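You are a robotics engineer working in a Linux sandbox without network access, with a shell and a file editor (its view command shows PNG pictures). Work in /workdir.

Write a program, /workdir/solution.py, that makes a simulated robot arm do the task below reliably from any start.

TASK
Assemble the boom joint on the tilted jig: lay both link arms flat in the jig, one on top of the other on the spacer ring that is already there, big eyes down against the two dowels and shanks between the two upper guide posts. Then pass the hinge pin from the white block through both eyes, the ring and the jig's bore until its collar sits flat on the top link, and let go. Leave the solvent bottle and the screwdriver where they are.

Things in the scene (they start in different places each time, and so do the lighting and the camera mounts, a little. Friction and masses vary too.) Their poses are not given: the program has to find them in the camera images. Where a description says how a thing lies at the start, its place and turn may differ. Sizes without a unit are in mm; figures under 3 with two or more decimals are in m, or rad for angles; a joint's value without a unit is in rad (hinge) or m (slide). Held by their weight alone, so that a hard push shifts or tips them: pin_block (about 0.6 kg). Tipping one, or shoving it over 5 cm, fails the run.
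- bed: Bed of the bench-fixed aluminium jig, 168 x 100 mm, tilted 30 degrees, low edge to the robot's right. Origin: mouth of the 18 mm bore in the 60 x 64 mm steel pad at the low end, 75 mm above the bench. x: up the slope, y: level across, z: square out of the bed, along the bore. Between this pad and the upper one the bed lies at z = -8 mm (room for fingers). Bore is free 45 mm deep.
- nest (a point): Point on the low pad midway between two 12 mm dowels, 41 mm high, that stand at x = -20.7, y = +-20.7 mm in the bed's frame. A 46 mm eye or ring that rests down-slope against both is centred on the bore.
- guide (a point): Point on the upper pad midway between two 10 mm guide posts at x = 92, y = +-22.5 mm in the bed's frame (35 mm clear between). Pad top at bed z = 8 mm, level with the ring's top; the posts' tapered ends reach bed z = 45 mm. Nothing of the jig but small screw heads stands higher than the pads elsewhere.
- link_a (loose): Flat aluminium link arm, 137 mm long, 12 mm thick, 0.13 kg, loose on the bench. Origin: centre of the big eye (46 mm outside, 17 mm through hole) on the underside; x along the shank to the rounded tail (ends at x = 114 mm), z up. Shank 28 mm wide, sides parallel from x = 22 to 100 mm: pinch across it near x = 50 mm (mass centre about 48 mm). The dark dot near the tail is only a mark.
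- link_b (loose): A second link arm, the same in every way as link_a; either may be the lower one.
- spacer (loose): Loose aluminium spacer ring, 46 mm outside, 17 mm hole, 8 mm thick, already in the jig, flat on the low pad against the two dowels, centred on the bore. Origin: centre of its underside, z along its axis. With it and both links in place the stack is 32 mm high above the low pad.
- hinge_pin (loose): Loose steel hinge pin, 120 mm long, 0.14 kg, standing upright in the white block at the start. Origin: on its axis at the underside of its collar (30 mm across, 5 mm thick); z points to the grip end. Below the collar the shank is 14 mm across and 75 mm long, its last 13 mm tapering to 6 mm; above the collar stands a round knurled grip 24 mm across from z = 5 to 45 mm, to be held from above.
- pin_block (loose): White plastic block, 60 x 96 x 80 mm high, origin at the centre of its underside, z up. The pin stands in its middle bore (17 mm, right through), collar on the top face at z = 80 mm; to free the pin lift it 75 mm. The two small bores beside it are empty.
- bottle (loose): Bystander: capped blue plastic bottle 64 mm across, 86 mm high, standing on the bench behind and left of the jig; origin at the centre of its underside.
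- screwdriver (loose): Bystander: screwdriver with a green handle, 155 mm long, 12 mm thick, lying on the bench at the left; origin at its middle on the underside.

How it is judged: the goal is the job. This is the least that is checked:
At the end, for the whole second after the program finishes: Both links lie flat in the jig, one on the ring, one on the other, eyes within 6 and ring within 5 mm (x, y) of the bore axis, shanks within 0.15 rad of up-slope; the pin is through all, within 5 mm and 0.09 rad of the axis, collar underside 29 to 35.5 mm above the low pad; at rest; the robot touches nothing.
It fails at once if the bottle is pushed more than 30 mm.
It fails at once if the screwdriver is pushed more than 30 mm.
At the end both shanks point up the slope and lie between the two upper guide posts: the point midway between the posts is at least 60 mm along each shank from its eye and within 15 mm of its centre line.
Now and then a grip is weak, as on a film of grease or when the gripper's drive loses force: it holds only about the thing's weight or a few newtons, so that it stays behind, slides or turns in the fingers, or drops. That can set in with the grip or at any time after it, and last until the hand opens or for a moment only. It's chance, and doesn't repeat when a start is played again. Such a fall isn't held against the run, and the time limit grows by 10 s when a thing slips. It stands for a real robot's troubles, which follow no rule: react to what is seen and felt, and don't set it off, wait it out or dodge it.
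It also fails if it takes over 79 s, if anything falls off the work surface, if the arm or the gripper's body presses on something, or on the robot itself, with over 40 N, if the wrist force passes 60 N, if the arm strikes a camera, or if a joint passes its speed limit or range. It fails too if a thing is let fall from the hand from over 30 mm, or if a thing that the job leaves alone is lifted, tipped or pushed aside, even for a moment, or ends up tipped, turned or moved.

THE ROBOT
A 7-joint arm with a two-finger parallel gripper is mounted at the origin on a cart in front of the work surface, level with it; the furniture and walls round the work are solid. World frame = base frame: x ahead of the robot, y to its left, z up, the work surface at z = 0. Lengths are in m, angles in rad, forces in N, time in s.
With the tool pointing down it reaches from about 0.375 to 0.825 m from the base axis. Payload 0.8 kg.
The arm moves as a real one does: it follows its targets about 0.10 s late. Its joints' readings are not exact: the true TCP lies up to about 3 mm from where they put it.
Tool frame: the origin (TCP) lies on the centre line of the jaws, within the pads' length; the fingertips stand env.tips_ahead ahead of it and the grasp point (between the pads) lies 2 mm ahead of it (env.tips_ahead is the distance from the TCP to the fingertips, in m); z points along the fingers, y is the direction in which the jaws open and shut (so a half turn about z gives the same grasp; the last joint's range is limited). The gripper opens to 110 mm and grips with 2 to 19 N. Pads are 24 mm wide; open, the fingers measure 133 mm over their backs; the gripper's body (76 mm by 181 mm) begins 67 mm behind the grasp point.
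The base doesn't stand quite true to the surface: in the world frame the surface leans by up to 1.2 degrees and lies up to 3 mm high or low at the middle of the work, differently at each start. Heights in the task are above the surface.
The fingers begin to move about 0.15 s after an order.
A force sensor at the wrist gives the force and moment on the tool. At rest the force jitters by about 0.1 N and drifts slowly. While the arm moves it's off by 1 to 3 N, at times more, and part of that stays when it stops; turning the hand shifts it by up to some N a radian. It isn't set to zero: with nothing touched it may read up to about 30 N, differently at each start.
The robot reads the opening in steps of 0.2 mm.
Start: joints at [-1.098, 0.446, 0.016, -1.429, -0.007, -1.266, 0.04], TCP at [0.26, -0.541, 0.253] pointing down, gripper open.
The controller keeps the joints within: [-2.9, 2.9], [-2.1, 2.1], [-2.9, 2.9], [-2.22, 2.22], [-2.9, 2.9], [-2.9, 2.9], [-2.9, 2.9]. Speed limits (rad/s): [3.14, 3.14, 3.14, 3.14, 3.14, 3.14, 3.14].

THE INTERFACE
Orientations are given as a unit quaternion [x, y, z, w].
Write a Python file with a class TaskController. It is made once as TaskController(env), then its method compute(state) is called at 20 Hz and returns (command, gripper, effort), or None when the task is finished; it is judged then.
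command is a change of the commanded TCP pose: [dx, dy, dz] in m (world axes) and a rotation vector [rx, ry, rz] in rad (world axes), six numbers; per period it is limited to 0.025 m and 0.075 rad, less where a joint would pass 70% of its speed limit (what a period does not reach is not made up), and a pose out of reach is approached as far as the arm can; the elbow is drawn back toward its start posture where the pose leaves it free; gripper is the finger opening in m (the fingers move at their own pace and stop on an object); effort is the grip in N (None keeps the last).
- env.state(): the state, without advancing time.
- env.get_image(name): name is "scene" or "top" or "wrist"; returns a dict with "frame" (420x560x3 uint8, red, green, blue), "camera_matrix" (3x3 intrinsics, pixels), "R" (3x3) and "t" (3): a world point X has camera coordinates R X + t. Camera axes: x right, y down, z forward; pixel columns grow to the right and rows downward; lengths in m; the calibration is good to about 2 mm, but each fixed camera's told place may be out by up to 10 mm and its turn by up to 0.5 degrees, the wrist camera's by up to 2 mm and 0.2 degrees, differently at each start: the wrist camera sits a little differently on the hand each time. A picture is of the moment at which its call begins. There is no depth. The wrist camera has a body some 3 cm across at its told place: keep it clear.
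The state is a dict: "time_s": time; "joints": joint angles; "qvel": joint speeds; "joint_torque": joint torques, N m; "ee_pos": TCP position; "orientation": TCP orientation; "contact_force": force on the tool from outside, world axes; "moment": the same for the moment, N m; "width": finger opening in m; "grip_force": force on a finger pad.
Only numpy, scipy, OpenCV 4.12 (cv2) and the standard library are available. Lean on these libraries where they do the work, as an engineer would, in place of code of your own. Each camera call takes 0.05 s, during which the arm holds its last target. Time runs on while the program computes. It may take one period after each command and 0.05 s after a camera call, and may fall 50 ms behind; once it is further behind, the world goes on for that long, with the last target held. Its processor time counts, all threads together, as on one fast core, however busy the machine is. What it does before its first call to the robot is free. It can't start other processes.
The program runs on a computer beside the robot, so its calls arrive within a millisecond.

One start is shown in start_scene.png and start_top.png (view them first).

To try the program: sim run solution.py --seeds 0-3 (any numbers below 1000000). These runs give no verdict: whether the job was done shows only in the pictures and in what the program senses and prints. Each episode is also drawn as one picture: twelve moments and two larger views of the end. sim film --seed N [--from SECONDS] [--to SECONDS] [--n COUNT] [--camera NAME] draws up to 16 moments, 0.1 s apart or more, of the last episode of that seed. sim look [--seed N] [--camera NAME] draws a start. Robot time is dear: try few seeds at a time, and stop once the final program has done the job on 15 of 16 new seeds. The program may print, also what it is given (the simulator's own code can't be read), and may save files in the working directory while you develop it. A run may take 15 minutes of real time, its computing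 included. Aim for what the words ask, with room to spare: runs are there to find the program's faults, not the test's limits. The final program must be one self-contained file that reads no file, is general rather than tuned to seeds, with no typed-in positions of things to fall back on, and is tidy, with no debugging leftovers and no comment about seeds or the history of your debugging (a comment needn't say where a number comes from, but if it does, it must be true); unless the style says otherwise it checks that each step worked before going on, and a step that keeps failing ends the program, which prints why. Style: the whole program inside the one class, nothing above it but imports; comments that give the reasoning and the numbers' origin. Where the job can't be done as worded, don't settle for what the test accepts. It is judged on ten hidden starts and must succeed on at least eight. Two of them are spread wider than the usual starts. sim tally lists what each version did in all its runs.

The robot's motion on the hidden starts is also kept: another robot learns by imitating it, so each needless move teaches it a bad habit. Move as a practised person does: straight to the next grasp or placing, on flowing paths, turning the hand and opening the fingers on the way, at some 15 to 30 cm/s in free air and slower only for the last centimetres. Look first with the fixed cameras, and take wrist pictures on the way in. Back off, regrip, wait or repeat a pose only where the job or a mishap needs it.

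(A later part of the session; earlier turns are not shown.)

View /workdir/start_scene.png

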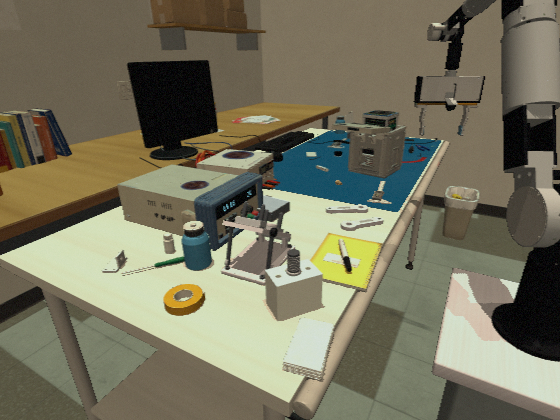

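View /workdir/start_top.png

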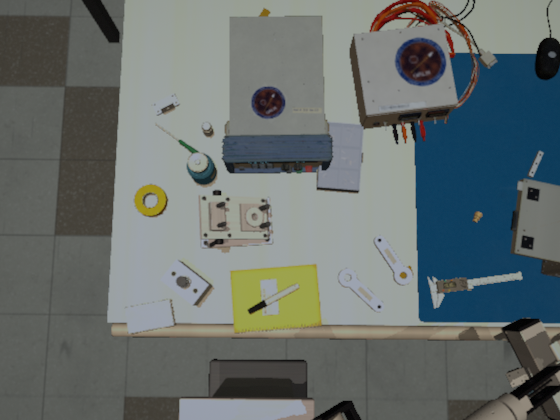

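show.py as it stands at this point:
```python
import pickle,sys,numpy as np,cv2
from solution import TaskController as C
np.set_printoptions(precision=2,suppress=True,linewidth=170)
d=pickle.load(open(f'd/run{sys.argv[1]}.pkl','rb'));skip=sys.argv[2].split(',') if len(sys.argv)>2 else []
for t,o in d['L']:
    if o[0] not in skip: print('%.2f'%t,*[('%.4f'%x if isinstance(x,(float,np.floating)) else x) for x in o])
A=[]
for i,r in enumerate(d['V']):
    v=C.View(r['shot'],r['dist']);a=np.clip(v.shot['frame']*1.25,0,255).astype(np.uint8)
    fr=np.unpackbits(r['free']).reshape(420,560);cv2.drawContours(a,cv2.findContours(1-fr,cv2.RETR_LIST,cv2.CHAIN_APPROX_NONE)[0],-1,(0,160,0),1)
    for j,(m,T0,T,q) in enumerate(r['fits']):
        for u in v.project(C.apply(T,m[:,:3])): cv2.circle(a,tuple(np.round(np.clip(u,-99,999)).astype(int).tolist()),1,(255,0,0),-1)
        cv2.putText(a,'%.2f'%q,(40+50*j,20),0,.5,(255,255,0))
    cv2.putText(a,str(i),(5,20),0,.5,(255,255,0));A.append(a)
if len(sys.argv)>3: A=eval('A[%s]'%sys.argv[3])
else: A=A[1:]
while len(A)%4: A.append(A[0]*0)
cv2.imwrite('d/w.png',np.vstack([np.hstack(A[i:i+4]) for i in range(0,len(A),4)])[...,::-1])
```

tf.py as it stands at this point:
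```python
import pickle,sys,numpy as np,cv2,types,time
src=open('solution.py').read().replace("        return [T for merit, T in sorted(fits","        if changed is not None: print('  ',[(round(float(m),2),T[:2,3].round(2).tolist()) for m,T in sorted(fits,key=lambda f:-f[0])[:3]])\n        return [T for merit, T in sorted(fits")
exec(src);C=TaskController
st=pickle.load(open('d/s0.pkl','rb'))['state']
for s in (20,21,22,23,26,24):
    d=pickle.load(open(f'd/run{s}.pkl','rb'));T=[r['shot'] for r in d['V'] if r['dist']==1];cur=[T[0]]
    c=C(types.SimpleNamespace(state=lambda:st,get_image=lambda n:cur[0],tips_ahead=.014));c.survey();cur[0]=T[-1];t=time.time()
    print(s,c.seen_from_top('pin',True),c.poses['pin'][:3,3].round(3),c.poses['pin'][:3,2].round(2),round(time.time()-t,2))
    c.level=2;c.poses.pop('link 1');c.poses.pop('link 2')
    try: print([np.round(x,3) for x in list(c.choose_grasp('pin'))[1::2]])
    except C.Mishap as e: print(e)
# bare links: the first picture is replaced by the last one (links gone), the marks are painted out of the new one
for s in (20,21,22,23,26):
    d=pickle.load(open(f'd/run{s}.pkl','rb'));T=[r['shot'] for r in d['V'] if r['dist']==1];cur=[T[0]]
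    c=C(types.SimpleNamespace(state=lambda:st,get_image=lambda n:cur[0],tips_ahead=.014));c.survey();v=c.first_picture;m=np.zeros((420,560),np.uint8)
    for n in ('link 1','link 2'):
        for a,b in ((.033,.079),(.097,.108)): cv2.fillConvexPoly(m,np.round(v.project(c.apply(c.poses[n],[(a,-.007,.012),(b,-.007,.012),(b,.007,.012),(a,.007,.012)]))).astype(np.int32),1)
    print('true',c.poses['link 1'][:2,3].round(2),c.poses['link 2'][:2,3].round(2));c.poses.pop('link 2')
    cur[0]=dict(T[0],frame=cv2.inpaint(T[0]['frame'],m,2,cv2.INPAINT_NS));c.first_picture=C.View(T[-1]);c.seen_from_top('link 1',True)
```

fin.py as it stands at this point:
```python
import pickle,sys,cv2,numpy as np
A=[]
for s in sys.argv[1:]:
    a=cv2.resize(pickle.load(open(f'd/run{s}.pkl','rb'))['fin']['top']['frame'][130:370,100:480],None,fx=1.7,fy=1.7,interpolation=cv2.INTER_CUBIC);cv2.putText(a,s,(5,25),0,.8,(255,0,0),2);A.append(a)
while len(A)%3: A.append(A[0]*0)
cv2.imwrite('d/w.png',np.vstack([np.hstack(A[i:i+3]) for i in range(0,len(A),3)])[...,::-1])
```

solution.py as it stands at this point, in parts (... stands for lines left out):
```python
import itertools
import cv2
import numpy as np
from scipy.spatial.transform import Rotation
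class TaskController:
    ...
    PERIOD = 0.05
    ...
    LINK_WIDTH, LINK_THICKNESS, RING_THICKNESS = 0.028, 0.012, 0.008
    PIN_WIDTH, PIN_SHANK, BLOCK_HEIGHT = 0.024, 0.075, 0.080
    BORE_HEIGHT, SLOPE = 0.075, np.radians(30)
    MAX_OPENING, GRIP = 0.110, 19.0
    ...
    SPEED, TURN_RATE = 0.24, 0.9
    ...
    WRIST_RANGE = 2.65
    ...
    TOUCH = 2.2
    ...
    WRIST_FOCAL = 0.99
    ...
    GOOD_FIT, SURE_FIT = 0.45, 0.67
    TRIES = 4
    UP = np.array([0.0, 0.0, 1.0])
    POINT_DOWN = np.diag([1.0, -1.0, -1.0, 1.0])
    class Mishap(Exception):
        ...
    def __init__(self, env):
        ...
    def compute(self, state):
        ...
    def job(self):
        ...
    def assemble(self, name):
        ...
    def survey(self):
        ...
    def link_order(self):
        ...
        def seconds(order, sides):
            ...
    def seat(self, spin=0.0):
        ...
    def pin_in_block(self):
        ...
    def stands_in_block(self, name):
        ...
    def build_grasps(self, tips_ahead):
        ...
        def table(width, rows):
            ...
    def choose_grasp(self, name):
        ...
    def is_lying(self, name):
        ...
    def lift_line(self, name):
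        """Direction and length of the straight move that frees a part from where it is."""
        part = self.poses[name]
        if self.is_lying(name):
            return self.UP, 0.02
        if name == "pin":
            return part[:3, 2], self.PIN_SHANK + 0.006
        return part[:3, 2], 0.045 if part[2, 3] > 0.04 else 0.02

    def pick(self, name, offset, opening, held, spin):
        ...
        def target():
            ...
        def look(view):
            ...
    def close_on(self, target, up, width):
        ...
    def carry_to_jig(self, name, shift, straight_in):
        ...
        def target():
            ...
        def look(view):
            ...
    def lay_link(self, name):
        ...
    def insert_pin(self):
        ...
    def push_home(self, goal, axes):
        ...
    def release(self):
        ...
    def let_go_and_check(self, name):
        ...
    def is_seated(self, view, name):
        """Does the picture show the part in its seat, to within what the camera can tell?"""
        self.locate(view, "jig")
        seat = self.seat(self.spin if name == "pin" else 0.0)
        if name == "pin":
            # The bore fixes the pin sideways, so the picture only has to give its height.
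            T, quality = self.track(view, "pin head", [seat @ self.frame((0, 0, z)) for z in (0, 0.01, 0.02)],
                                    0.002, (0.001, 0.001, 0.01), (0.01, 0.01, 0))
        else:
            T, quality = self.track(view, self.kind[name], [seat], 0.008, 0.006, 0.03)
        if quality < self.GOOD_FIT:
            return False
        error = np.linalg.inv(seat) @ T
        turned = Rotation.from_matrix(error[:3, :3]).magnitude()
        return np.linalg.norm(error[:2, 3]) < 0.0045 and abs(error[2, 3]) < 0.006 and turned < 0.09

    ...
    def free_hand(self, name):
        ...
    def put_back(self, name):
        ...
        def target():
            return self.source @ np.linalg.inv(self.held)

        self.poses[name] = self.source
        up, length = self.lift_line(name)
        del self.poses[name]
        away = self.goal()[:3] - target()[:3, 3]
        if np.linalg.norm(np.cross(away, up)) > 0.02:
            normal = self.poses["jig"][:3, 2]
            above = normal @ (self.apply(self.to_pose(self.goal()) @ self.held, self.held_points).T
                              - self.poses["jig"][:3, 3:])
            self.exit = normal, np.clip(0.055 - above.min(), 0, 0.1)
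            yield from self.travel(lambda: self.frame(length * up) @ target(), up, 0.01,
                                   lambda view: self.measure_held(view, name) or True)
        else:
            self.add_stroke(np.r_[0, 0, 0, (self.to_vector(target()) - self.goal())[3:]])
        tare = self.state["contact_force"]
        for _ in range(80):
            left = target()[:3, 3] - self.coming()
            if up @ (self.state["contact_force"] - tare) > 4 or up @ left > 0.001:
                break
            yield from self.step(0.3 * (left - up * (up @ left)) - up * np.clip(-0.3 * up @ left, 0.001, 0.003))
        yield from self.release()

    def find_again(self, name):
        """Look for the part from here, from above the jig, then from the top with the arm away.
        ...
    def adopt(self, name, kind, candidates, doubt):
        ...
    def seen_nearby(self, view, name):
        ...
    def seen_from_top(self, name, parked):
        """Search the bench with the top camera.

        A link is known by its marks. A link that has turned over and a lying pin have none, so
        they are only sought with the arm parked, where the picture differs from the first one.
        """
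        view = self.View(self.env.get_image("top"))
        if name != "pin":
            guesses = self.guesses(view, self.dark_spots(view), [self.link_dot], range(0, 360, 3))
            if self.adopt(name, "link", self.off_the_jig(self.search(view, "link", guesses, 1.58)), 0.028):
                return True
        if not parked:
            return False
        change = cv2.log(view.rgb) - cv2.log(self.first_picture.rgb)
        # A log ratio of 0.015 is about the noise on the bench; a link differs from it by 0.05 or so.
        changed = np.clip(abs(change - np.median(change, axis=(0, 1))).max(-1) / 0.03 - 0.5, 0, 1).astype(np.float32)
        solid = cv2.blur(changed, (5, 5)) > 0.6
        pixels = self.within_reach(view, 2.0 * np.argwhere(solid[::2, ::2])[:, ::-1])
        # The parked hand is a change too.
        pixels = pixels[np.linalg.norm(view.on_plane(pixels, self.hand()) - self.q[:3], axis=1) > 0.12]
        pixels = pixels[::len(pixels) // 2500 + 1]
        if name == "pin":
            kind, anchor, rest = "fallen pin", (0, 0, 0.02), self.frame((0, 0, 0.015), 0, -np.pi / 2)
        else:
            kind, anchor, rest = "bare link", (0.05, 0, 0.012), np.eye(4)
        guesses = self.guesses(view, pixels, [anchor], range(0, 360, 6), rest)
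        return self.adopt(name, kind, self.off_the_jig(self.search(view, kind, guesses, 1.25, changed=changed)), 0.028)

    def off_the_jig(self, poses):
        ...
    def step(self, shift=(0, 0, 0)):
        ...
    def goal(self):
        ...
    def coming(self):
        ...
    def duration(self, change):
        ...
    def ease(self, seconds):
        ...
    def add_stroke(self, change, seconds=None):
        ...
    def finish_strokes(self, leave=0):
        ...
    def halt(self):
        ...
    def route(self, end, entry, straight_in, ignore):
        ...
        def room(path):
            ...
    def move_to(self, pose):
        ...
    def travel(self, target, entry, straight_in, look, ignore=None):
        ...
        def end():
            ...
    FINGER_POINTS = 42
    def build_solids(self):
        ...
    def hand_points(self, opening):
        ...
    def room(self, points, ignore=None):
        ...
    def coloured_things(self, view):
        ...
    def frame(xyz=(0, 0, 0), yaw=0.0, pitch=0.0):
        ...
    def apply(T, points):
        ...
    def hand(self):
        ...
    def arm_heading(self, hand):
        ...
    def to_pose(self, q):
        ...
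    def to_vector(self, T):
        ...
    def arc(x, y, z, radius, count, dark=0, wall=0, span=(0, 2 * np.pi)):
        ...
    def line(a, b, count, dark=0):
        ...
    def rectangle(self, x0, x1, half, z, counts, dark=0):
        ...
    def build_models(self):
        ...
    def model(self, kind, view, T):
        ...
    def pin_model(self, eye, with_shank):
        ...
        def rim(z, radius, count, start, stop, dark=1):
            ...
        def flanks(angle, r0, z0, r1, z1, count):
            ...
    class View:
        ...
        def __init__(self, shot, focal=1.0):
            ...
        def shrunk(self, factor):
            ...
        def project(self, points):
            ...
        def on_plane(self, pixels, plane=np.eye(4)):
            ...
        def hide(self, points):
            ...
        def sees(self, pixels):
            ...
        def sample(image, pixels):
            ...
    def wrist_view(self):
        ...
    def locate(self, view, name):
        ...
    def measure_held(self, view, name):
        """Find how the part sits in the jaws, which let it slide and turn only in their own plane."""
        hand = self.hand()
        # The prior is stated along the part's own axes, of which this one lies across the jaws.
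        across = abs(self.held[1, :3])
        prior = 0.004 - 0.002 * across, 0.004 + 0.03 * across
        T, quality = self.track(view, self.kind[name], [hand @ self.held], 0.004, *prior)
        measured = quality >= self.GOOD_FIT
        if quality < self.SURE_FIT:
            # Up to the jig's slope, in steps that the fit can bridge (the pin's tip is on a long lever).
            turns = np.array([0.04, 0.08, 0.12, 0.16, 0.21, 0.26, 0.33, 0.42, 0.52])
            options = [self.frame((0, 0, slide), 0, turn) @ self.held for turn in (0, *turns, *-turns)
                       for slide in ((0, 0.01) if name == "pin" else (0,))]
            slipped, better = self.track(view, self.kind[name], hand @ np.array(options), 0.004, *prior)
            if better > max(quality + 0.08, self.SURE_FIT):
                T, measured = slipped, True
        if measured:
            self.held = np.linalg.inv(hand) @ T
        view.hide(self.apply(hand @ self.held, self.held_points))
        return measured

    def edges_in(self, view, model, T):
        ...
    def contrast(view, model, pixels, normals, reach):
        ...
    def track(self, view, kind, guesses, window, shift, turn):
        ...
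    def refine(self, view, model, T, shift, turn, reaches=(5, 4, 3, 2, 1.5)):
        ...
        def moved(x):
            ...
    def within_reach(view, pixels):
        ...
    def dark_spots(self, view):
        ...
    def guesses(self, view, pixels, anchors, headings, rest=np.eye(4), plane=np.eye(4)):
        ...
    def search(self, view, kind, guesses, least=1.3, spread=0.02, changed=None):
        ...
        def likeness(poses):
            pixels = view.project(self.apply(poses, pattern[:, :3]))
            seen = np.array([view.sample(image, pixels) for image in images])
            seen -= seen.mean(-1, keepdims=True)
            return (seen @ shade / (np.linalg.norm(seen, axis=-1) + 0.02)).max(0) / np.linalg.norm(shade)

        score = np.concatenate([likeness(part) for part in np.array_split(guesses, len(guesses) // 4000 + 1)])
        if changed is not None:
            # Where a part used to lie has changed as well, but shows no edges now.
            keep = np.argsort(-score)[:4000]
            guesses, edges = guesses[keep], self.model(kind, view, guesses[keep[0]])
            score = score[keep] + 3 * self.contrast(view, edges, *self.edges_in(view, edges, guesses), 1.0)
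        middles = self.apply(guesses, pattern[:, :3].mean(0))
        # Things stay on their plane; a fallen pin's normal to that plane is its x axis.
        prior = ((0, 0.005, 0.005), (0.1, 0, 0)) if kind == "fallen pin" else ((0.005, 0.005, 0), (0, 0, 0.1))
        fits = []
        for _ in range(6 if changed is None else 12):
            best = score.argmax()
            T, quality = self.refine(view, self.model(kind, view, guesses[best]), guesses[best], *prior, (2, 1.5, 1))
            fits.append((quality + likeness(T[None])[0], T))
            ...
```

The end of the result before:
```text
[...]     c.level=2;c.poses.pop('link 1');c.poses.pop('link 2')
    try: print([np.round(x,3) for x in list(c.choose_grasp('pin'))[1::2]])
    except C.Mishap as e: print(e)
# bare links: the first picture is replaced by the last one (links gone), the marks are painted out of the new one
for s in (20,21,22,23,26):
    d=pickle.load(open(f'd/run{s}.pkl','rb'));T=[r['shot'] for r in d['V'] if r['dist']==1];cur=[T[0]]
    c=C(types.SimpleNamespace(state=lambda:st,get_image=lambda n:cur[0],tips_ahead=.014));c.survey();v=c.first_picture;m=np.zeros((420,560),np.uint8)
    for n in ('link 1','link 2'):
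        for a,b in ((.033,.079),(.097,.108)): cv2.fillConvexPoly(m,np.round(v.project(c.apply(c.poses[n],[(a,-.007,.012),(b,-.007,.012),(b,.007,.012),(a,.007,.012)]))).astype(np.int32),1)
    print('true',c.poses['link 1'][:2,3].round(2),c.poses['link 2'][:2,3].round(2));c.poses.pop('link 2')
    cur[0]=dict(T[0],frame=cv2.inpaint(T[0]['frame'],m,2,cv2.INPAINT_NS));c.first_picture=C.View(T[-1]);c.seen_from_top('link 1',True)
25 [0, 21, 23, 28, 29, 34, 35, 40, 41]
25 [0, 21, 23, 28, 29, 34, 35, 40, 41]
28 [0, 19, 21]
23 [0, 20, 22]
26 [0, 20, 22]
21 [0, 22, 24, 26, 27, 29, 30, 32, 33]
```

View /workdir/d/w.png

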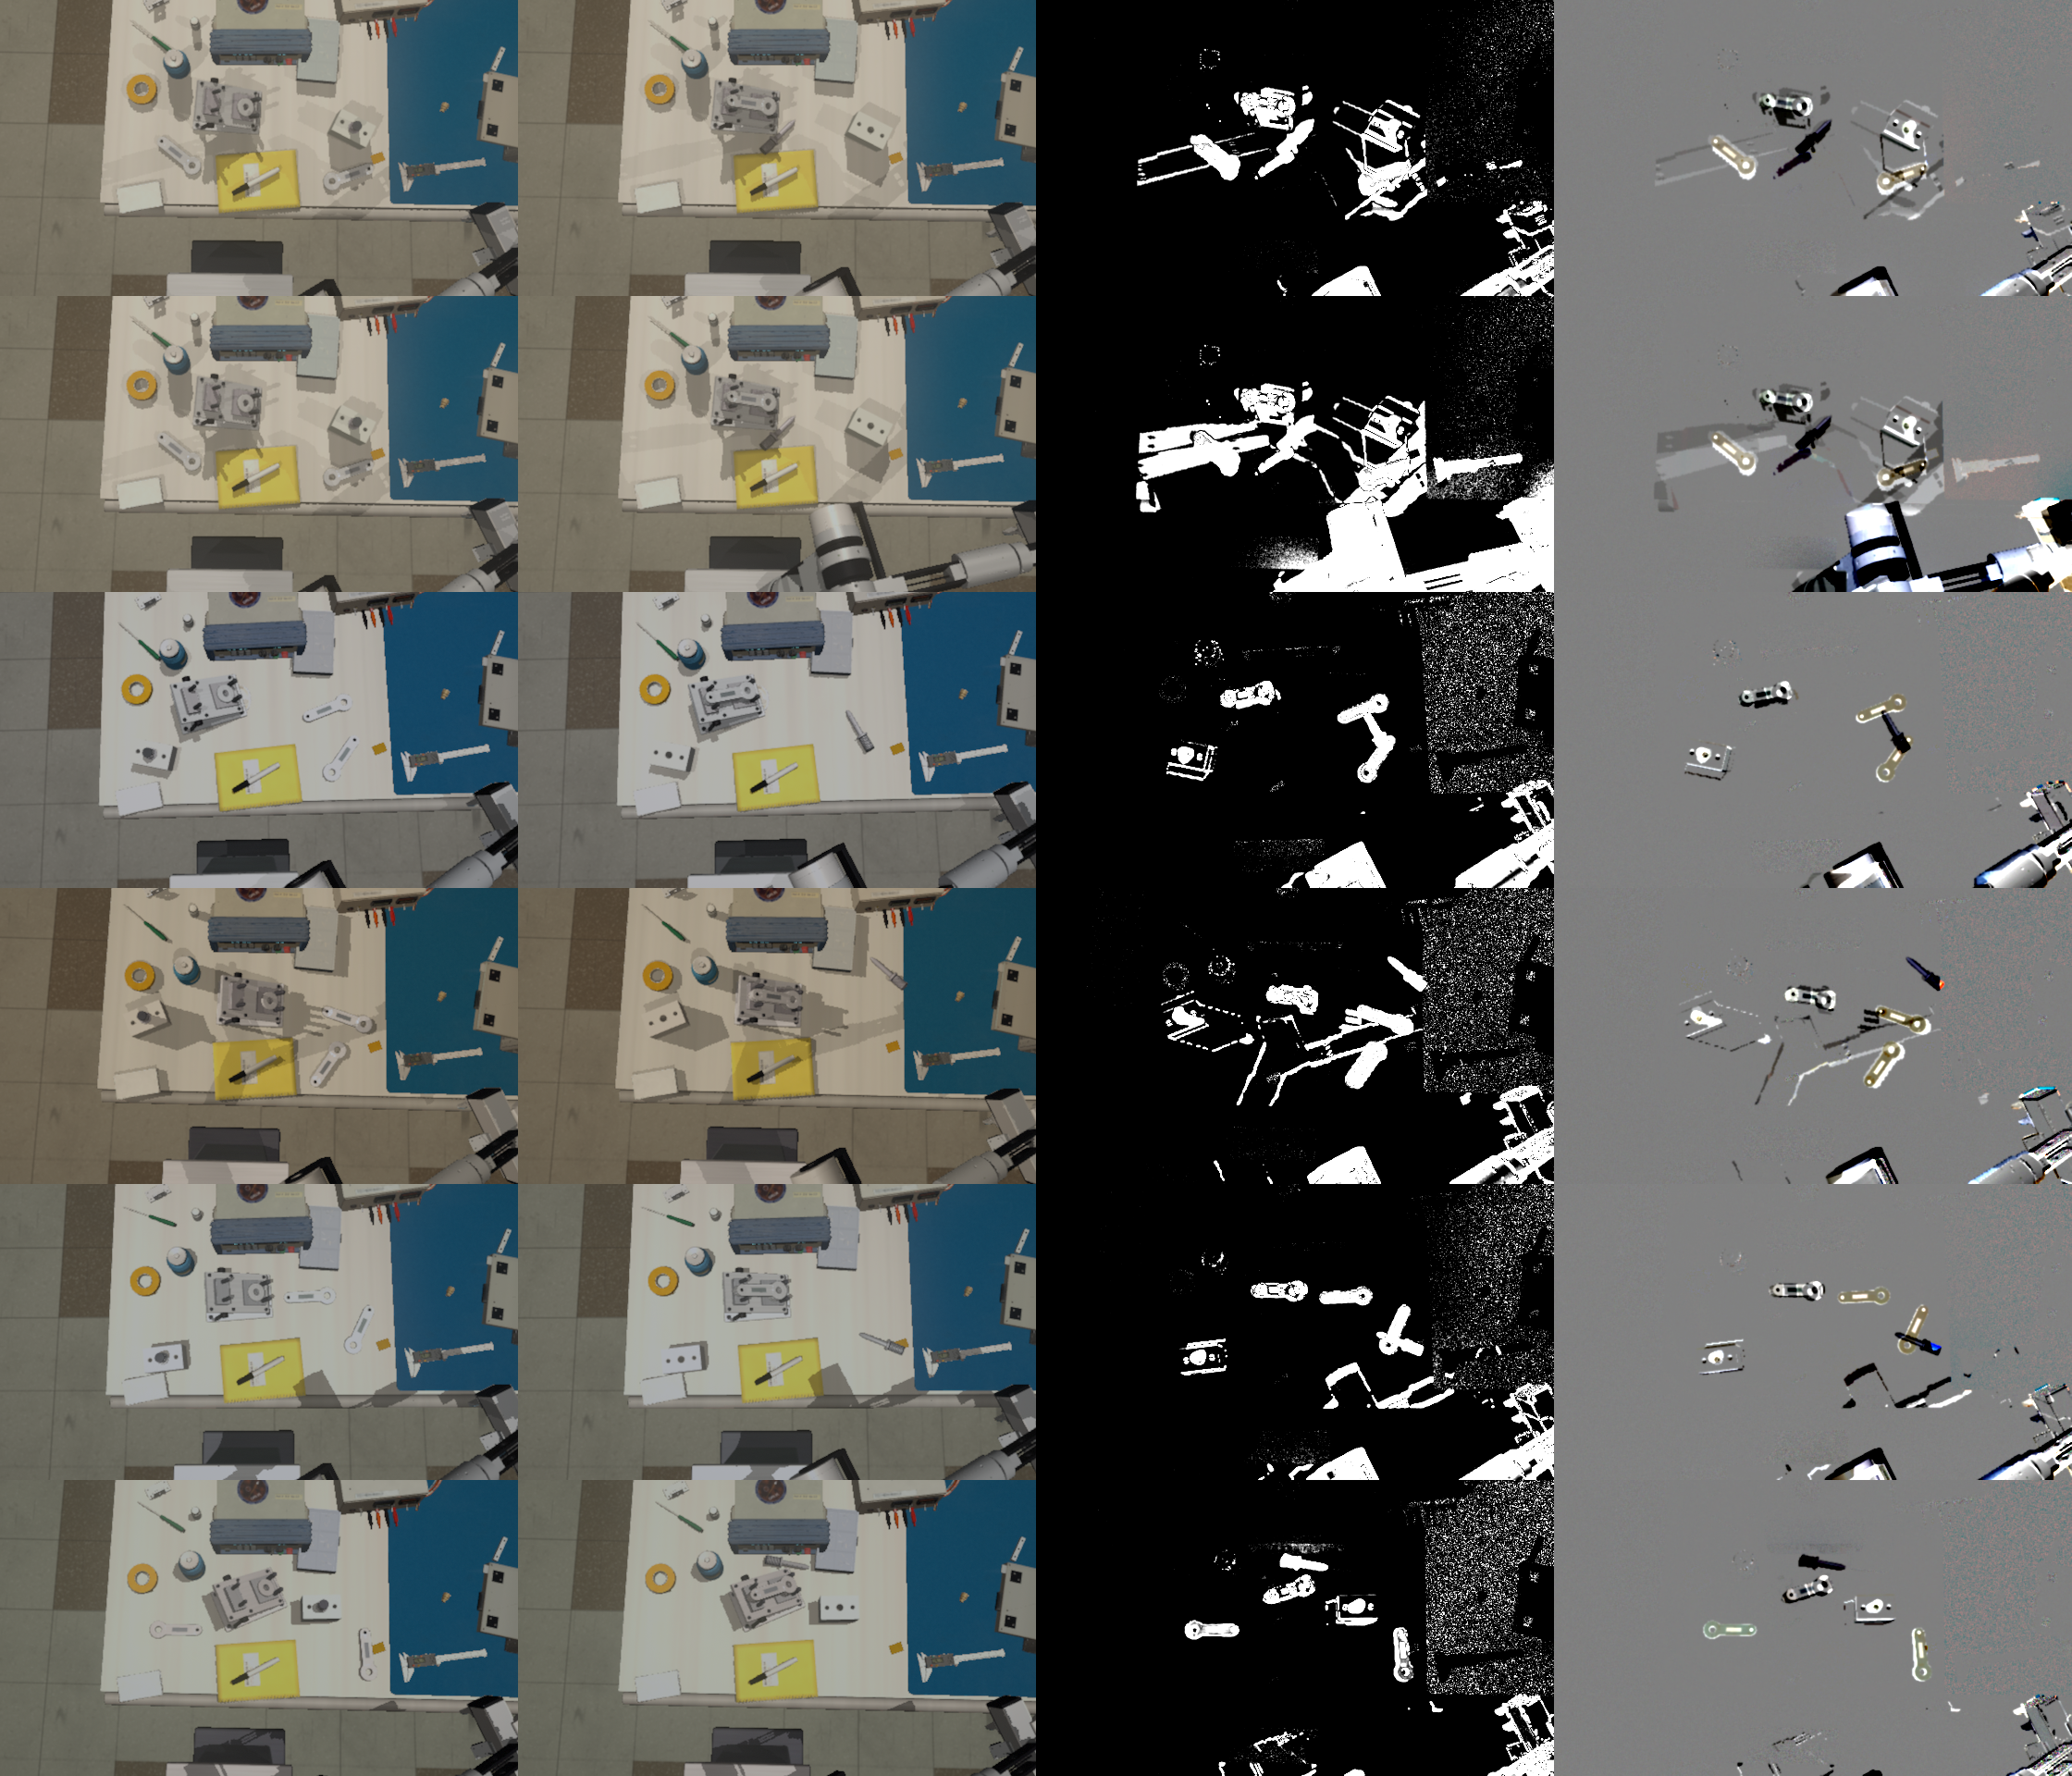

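```bash
cd /workdir && for s in 23 26 21; do python3 show.py $s route,held 1:5| grep fallen; echo; done
python3 - <<'P'
s=open('solution.py').read()
old=s[s.index("        change = cv2.log(view.rgb) - cv2.log(self.first_picture.rgb)"):s.index("        solid = cv2.blur(changed")]
new='''        change = cv2.log(view.rgb) - cv2.log(self.first_picture.rgb)
        change -= np.median(change, axis=(0, 1))
        if name == "pin":
            # Steel darkens the bench, or reddens the blue mat, by a log ratio of 0.3 or more.
            kind, anchor, rest = "fallen pin", (0, 0, 0.02), self.frame((0, 0, 0.015), 0, -np.pi / 2)
            strength = np.maximum(-change.min(-1), change[..., 0] - change[..., 2]) / 0.2
        else:
            # Aluminium differs from the bench by only 0.05 or so, against a noise of 0.015.
            kind, anchor, rest = "bare link", (0.05, 0, 0.012), np.eye(4)
            strength = abs(change).max(-1) / 0.03
        changed = np.clip(strength - 0.5, 0, 1).astype(np.float32)
'''
s=s.replace(old,new)
s=s.replace('''        if name == "pin":
            kind, anchor, rest = "fallen pin", (0, 0, 0.02), self.frame((0, 0, 0.015), 0, -np.pi / 2)
        else:
            kind, anchor, rest = "bare link", (0.05, 0, 0.012), np.eye(4)
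        guesses =''','''        guesses =''')
open('solution.py','w').write(s)
t=open('tf.py').read()
t=t.replace("for s in (20,21,22,23,26,24):","for s,k in ((20,-1),(21,-1),(22,-1),(23,-1),(26,-1),(24,-1),(25,2),(25,4),(28,-1)):").replace("cur[0]=T[-1];t=","cur[0]=T[k];t=")
open('tf.py','w').write(t)
P
python3 tf.py
```

```text
21.85 search fallen pin [ 638.68 -385.14   15.     47.45  -90.      0.  ]
21.85 search fallen pin [373.45 -71.64  15.   -61.67 -90.     0.  ]
21.85 search fallen pin [586.48 -48.52  15.   -78.8  -90.     0.  ]
24.14 track 23 fallen pin 0.8283 [ 639.42 -375.62   27.52   47.52  -83.15    0.07] [12.52  5.9  -7.51]
24.54 track 24 fallen pin 0.9211 [ 638.61 -376.83   28.29   47.53  -82.12   -0.02] [ 0.59 -0.22  1.52]
24.79 track 25 fallen pin 0.8839 [ 638.35 -377.38   28.6    47.53  -82.03   -0.04] [ 0.23 -0.17  0.62]
26.89 track 26 fallen pin 0.4583 [ 583.41 -246.6   201.08   84.36  -46.84  -12.74] [ 0.42 -0.35  4.01]
26.89 track 26 fallen pin 0.7857 [ 583.53 -250.15  191.85   81.85  -38.07  -11.05] [-8.76  0.02  0.36]
27.29 track 27 fallen pin 0.8261 [ 559.02 -196.92  213.96   87.3   -31.85   -3.57] [-0.8  -0.11  0.5 ]
27.69 track 28 fallen pin 0.8551 [ 554.2  -156.62  196.68   90.25  -29.75   -1.04] [-0.04 -0.07  0.19]

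23.50 search fallen pin [ 440.2  -327.69   15.     67.21  -90.      0.  ]
25.01 track 23 fallen pin 0.7358 [ 455.49 -334.95   17.06   67.11  -84.33   -0.1 ] [  2.06 -16.91   0.77]
25.31 track 24 fallen pin 0.5439 [ 455.15 -336.98   15.51   67.13  -82.86    0.3 ] [-1.74 -0.48  1.84]
25.56 track 25 fallen pin 0.6518 [ 453.24 -336.25   15.39   67.14  -82.71   -0.18] [-0.13  2.05  0.04]
27.71 track 26 fallen pin 0.7826 [ 539.84 -192.62  194.56   91.02  -46.59   -7.78] [ 4.06 -0.4   1.93]
28.11 track 27 fallen pin 0.8209 [ 570.05 -138.34  210.52   93.68  -34.06   -2.32] [ 0.29 -0.08  0.45]
28.51 track 28 fallen pin 0.8209 [ 585.73 -105.52  191.28   94.6   -29.52   -0.65] [-0.09  0.02 -0.17]


   [(1.48, [0.62, -0.14]), (1.41, [0.59, 0.02]), (1.21, [0.6, -0.02])]
20 True [ 0.625 -0.136  0.015] [0.75 0.67 0.  ] 0.49
there is no room for the hand where pin lies
   [(1.53, [0.68, -0.06]), (1.15, [0.59, -0.01]), (1.1, [0.68, -0.04])]
21 True [ 0.68  -0.063  0.015] [ 0.18  0.98 -0.  ] 0.16
there is no room for the hand where pin lies
   [(1.15, [0.3, -0.22]), (1.06, [0.31, -0.25]), (1.05, [0.54, 0.11])]
22 False [0.441 0.268 0.08 ] [0. 0. 1.] 0.17
[np.float64(0.048), np.float64(-1.047)]
   [(1.53, [0.63, -0.39]), (1.09, [0.65, -0.37]), (0.96, [0.56, -0.06])]
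23 True [ 0.634 -0.391  0.015] [-0.68 -0.73 -0.  ] 0.16
[np.float64(0.048), np.float64(0.0)]
   [(1.85, [0.44, -0.33]), (1.31, [0.31, -0.32]), (1.28, [0.43, -0.35])]
26 True [ 0.44  -0.328  0.015] [-0.39 -0.92 -0.  ] 0.18
[np.float64(0.048), np.float64(0.0)]
   [(1.24, [0.53, -0.22]), (1.06, [0.49, -0.23]), (0.97, [0.55, -0.21])]
24 False [ 0.411 -0.249  0.08 ] [0. 0. 1.] 0.16
[np.float64(0.048), np.float64(-1.047)]
   [(1.28, [0.48, -0.06]), (1.21, [0.43, -0.04]), (1.21, [0.46, -0.04])]
25 True [ 0.481 -0.061  0.015] [-0.69  0.72  0.  ] 0.18
[np.float64(0.078), np.float64(0.0)]
   [(1.33, [0.48, -0.06]), (1.27, [0.28, -0.29]), (1.19, [0.46, -0.04])]
25 True [ 0.481 -0.061  0.015] [-0.69  0.72 -0.  ] 0.18
[np.float64(0.078), np.float64(0.0)]
   [(1.39, [0.58, 0.05]), (1.2, [0.48, -0.27]), (1.12, [0.58, 0.09])]
28 False [0.442 0.205 0.08 ] [0. 0. 1.] 0.16
[np.float64(0.048), np.float64(-1.047)]
true [0.45 0.13] [ 0.56 -0.22]
   [(1.49, [0.56, -0.2]), (1.3, [0.55, -0.22]), (1.3, [0.53, 0.18])]
true [ 0.4  -0.35] [0.5  0.21]
   [(1.78, [0.5, 0.21]), (1.45, [0.39, -0.35]), (1.35, [0.61, -0.07])]
true [ 0.62 -0.33] [ 0.46 -0.24]
   [(1.58, [0.62, -0.32]), (1.56, [0.46, -0.23]), (1.25, [0.29, -0.19])]
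true [ 0.44 -0.29] [ 0.51 -0.36]
   [(1.6, [0.5, -0.37]), (1.57, [0.44, -0.29]), (1.31, [0.51, -0.34])]
true [ 0.57 -0.23] [ 0.44 -0.29]
   [(1.82, [0.57, -0.23]), (1.71, [0.44, -0.29]), (1.09, [0.29, -0.22])]
```

```bash
cd /workdir && cat > tg.py <<'P'
import pickle,sys,numpy as np,cv2,types,time
src=open('solution.py').read().replace("            fits.append((quality + likeness(T[None])[0], T))","            fits.append((quality + likeness(T[None])[0], T)); G.append((quality,likeness(T[None])[0],T,guesses[best],score[best]))")
G=[];exec(src);C=TaskController
st=pickle.load(open('d/s0.pkl','rb'))['state'];A=[]
for s,k in ((20,-1),(21,-1),(23,-1),(26,-1),(25,2),(25,4),(28,-1),(22,-1)):
    d=pickle.load(open(f'd/run{s}.pkl','rb'));T=[r['shot'] for r in d['V'] if r['dist']==1];cur=[T[0]]
    c=C(types.SimpleNamespace(state=lambda:st,get_image=lambda n:cur[0],tips_ahead=.014));c.survey();cur[0]=T[k];G.clear()
    ok=c.seen_from_top('pin',True);v=C.View(T[k]);print(s,ok,c.poses['pin'][:2,3].round(2))
    G.sort(key=lambda g:-g[0]-g[1]);print('   ',[(round(float(g[0]),2),round(float(g[1]),2),round(float(g[4]),2),g[2][:2,3].round(2).tolist()) for g in G[:4]])
    for g in G[:3]:
        u=v.project(g[2][:3,3]);M=np.array([[4,0,140-4*u[0]],[0,4,140-4*u[1]]]);a=cv2.warpAffine(T[k]['frame'],M,(280,280),flags=cv2.INTER_CUBIC)
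        for p in v.project(c.apply(g[2],c.model('fallen pin',v,g[2])[:,:3])): cv2.circle(a,tuple(np.round(M@[*p,1]).astype(int).tolist()),1,(255,0,0),-1)
        A.append(a)
cv2.imwrite('d/w.png',np.vstack([np.hstack(A[i:i+6]) for i in range(0,len(A),6)])[...,::-1])
P
python3 tg.py
```

View /workdir/d/w.png

```text
20 True [ 0.62 -0.14]
    [(0.63, 0.85, 2.19, [0.62, -0.14]), (0.54, 0.86, 2.11, [0.59, 0.02]), (0.5, 0.71, 1.99, [0.6, -0.02]), (0.57, 0.62, 1.68, [0.64, -0.12])]
21 True [ 0.68 -0.06]
    [(0.54, 0.98, 2.43, [0.68, -0.06]), (0.51, 0.64, 1.73, [0.59, -0.01]), (0.47, 0.63, 1.7, [0.68, -0.04]), (0.44, 0.55, 1.67, [0.59, -0.06])]
23 True [ 0.63 -0.39]
    [(0.66, 0.87, 2.18, [0.63, -0.39]), (0.57, 0.52, 1.7, [0.65, -0.37]), (0.5, 0.46, 1.54, [0.56, -0.06]), (0.31, 0.56, 1.66, [0.57, -0.07])]
26 True [ 0.44 -0.33]
    [(0.88, 0.97, 2.43, [0.44, -0.33]), (0.62, 0.69, 1.88, [0.31, -0.32]), (0.63, 0.64, 1.83, [0.43, -0.35]), (0.53, 0.63, 1.71, [0.32, -0.34])]
25 True [ 0.48 -0.06]
    [(0.74, 0.54, 2.12, [0.48, -0.06]), (0.49, 0.73, 1.7, [0.43, -0.04]), (0.51, 0.69, 1.8, [0.46, -0.04]), (0.46, 0.61, 1.68, [0.49, -0.08])]
25 True [ 0.48 -0.06]
    [(0.78, 0.55, 2.09, [0.48, -0.06]), (0.57, 0.7, 2.1, [0.28, -0.29]), (0.51, 0.67, 1.83, [0.46, -0.04]), (0.37, 0.71, 1.59, [0.43, -0.04])]
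28 False [0.44 0.2 ]
    [(0.63, 0.76, 2.08, [0.58, 0.05]), (0.62, 0.58, 2.28, [0.48, -0.27]), (0.6, 0.51, 1.87, [0.58, 0.09]), (0.51, 0.52, 1.53, [0.46, -0.29])]
22 False [0.44 0.27]
    [(0.44, 0.71, 1.87, [0.3, -0.22]), (0.5, 0.56, 1.78, [0.31, -0.25]), (0.51, 0.53, 1.6, [0.54, 0.11]), (0.53, 0.45, 1.65, [0.3, -0.47])]
```

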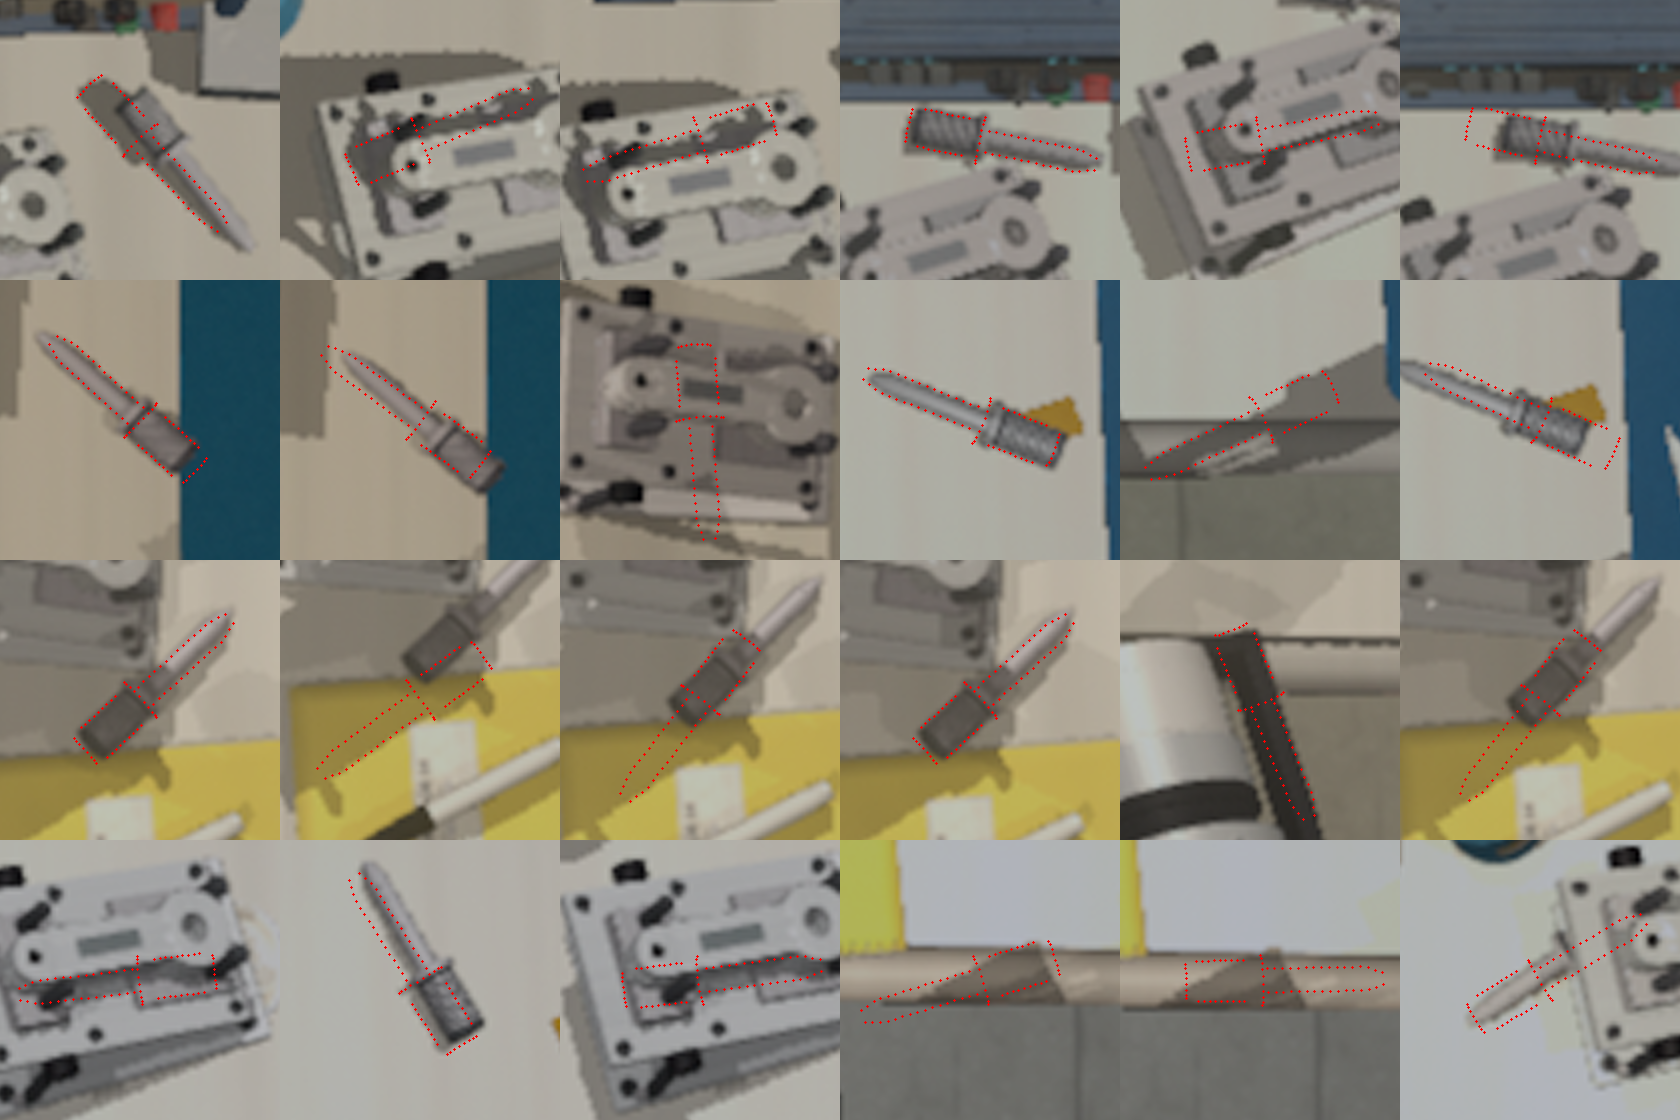

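```bash
cd /workdir && python3 - <<'P'
s=open('solution.py').read()
s=s.replace("fits.append((quality + likeness(T[None])[0], T))","fits.append((quality + likeness(np.array([T, guesses[best]])).max(), T))")
s=s.replace('''0.001, 0.003))
        yield from self.release()
''','''0.001, 0.003))
        # Fingertips that are pressed on the bench would jam as they open.
        yield from self.step(up * (up @ (self.state["ee_pos"] - self.coming()) + 0.001))
        yield from self.release()
''')
s=s.replace('''            slipped, better =''','''            if name != "pin":  # pinched while it is wedged, a link can stay slightly askew
                options += [self.held @ self.frame((0.05, 0, 0), twist) @ self.frame((-0.05, 0, 0))
                            for twist in (-0.06, -0.03, 0.03, 0.06)]
            slipped, better =''')
s=s.replace('"""Find how the part sits in the jaws, which let it slide and turn only in their own plane."""','"""Find how the part sits in the jaws, which mostly let it slide and turn in their own plane."""')
open('solution.py','w').write(s)
P
sed -i 's/fits.append((quality + likeness(T\[None\])\[0\], T))","            fits.append((quality + likeness(T\[None\])\[0\], T));/fits.append((quality + likeness(np.array([T, guesses[best]])).max(), T))","            fits.append((quality + likeness(np.array([T, guesses[best]])).max(), T));/' tg.py
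python3 tf.py; python3 t3.py | tail -8; cat tp.py | head -30
```

```text
   [(1.48, [0.62, -0.14]), (1.43, [0.59, 0.02]), (1.21, [0.6, -0.02])]
20 True [ 0.625 -0.136  0.015] [0.75 0.67 0.  ] 0.54
there is no room for the hand where pin lies
   [(1.53, [0.68, -0.06]), (1.16, [0.59, -0.01]), (1.1, [0.68, -0.04])]
21 True [ 0.68  -0.063  0.015] [ 0.18  0.98 -0.  ] 0.15
there is no room for the hand where pin lies
   [(1.15, [0.3, -0.22]), (1.06, [0.54, 0.11]), (1.06, [0.31, -0.25])]
22 False [0.441 0.268 0.08 ] [0. 0. 1.] 0.15
[np.float64(0.048), np.float64(-1.047)]
   [(1.53, [0.63, -0.39]), (1.11, [0.65, -0.37]), (0.96, [0.56, -0.06])]
23 True [ 0.634 -0.391  0.015] [-0.68 -0.73 -0.  ] 0.15
[np.float64(0.048), np.float64(0.0)]
   [(1.86, [0.44, -0.33]), (1.31, [0.31, -0.32]), (1.28, [0.43, -0.35])]
26 True [ 0.44  -0.328  0.015] [-0.39 -0.92 -0.  ] 0.17
[np.float64(0.048), np.float64(0.0)]
   [(1.25, [0.53, -0.22]), (1.06, [0.49, -0.23]), (0.98, [0.55, -0.21])]
24 False [ 0.411 -0.249  0.08 ] [0. 0. 1.] 0.13
[np.float64(0.048), np.float64(-1.047)]
   [(1.47, [0.48, -0.06]), (1.25, [0.46, -0.04]), (1.21, [0.43, -0.04])]
25 True [ 0.481 -0.061  0.015] [-0.69  0.72  0.  ] 0.21
[np.float64(0.078), np.float64(0.0)]
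   [(1.51, [0.48, -0.06]), (1.38, [0.28, -0.29]), (1.26, [0.46, -0.04])]
25 True [ 0.481 -0.061  0.015] [-0.69  0.72 -0.  ] 0.2
[np.float64(0.078), np.float64(0.0)]
   [(1.45, [0.48, -0.27]), (1.4, [0.58, 0.05]), (1.14, [0.58, 0.09])]
28 True [ 0.481 -0.27   0.015] [-0.86 -0.51  0.  ] 0.17
[np.float64(0.048), np.float64(0.0)]
true [0.45 0.13] [ 0.56 -0.22]
   [(1.49, [0.56, -0.2]), (1.3, [0.55, -0.22]), (1.3, [0.53, 0.18])]
true [ 0.4  -0.35] [0.5  0.21]
   [(1.78, [0.5, 0.21]), (1.58, [0.39, -0.35]), (1.41, [0.61, -0.07])]
true [ 0.62 -0.33] [ 0.46 -0.24]
   [(1.59, [0.46, -0.23]), (1.58, [0.62, -0.32]), (1.27, [0.29, -0.19])]
true [ 0.44 -0.29] [ 0.51 -0.36]
   [(1.62, [0.44, -0.29]), (1.61, [0.5, -0.37]), (1.31, [0.51, -0.34])]
true [ 0.57 -0.23] [ 0.44 -0.29]
   [(1.82, [0.57, -0.23]), (1.71, [0.44, -0.29]), (1.17, [0.57, -0.07])]
159 0.18 0.02 [1.69, 0.81] [1.86, 1.2] [1.91, 1.86, 1.26] (50.0, 0.0, 0.0, 25) (50.0, 0.0, 0.0, 25) 7
[0.669 0.148] [0.025 0.03  0.115]
[ 0.733 -0.06 ] [0.043 0.129 0.115]
[ 0.942 -0.507] [0.057 0.026 0.115]
[ 0.974 -0.402] [0.061 0.061 0.115]
[ 0.391 -0.067] [0.072 0.103 0.008]
[0.617 0.243] [0.038 0.037 0.008]
[ 1.127 -0.372] [0.038 0.086 0.008]
import pickle,sys,numpy as np,cv2,types,time
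from solution import TaskController as C
from scipy.spatial.transform import Rotation as Ro
np.set_printoptions(precision=1,suppress=True,linewidth=170)
st=pickle.load(open('d/s0.pkl','rb'));w=st['wrist'];st=st['state']
c=C(types.SimpleNamespace(state=lambda:st,tips_ahead=.014))
def cam(w): T=np.eye(4);T[:3,:3]=w['R'];T[:3,3]=w['t'];return T
X=cam(w)@c.hand();A=[];Q=[];tr=c.track
def track(*a):
    r=tr(*a);Q.append(r);return r
c.track=track
for s in range(12):
    d=pickle.load(open(f'd/run{s}.pkl','rb'));R=[r for r in d['V'] if any(f[1]=='pin' for f in r['fits'])][:3];col=[]
    for k,r in enumerate(R):
        v=C.View(r['shot'],r['dist']);H=np.linalg.inv(cam(r['shot']))@X;c.hand=lambda:H
        c.state=dict(width=.0236);c.env=types.SimpleNamespace(state=lambda:c.state,get_image=lambda n:r['shot']);v=c.wrist_view()
        if k==0: c.held=np.linalg.inv(c.frame((0,0,.026),0,0)@c.POINT_DOWN)
        if k==0 and len(sys.argv)>1: c.held=c.frame((0,0,-.005),0,float(sys.argv[1]))@c.held
        Q.clear();t=time.process_time();c.measure_held(v,'pin');t=time.process_time()-t
        print(s,[round(q[1],2) for q in Q],'%.0fms'%(t*1e3),c.held[:3,3]*1e3,'tip',c.apply(c.held,(0,0,-.075))*1e3)
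        T=Q[-1][0];m=c.model('pin',v,T);a=cv2.resize(np.clip(v.shot['frame']*1.4,0,255).astype(np.uint8),None,fx=2,fy=2,interpolation=cv2.INTER_CUBIC)
        for u in v.project(C.apply(T,m[:,:3])): cv2.circle(a,tuple(np.round(u*2+.5).astype(int).tolist()),1,(255,0,0),-1)
        col.append(a[380:760,580:800])
    A.append(np.vstack(col))
cv2.imwrite('d/w.png',np.hstack(A[:9])[...,::-1])
```

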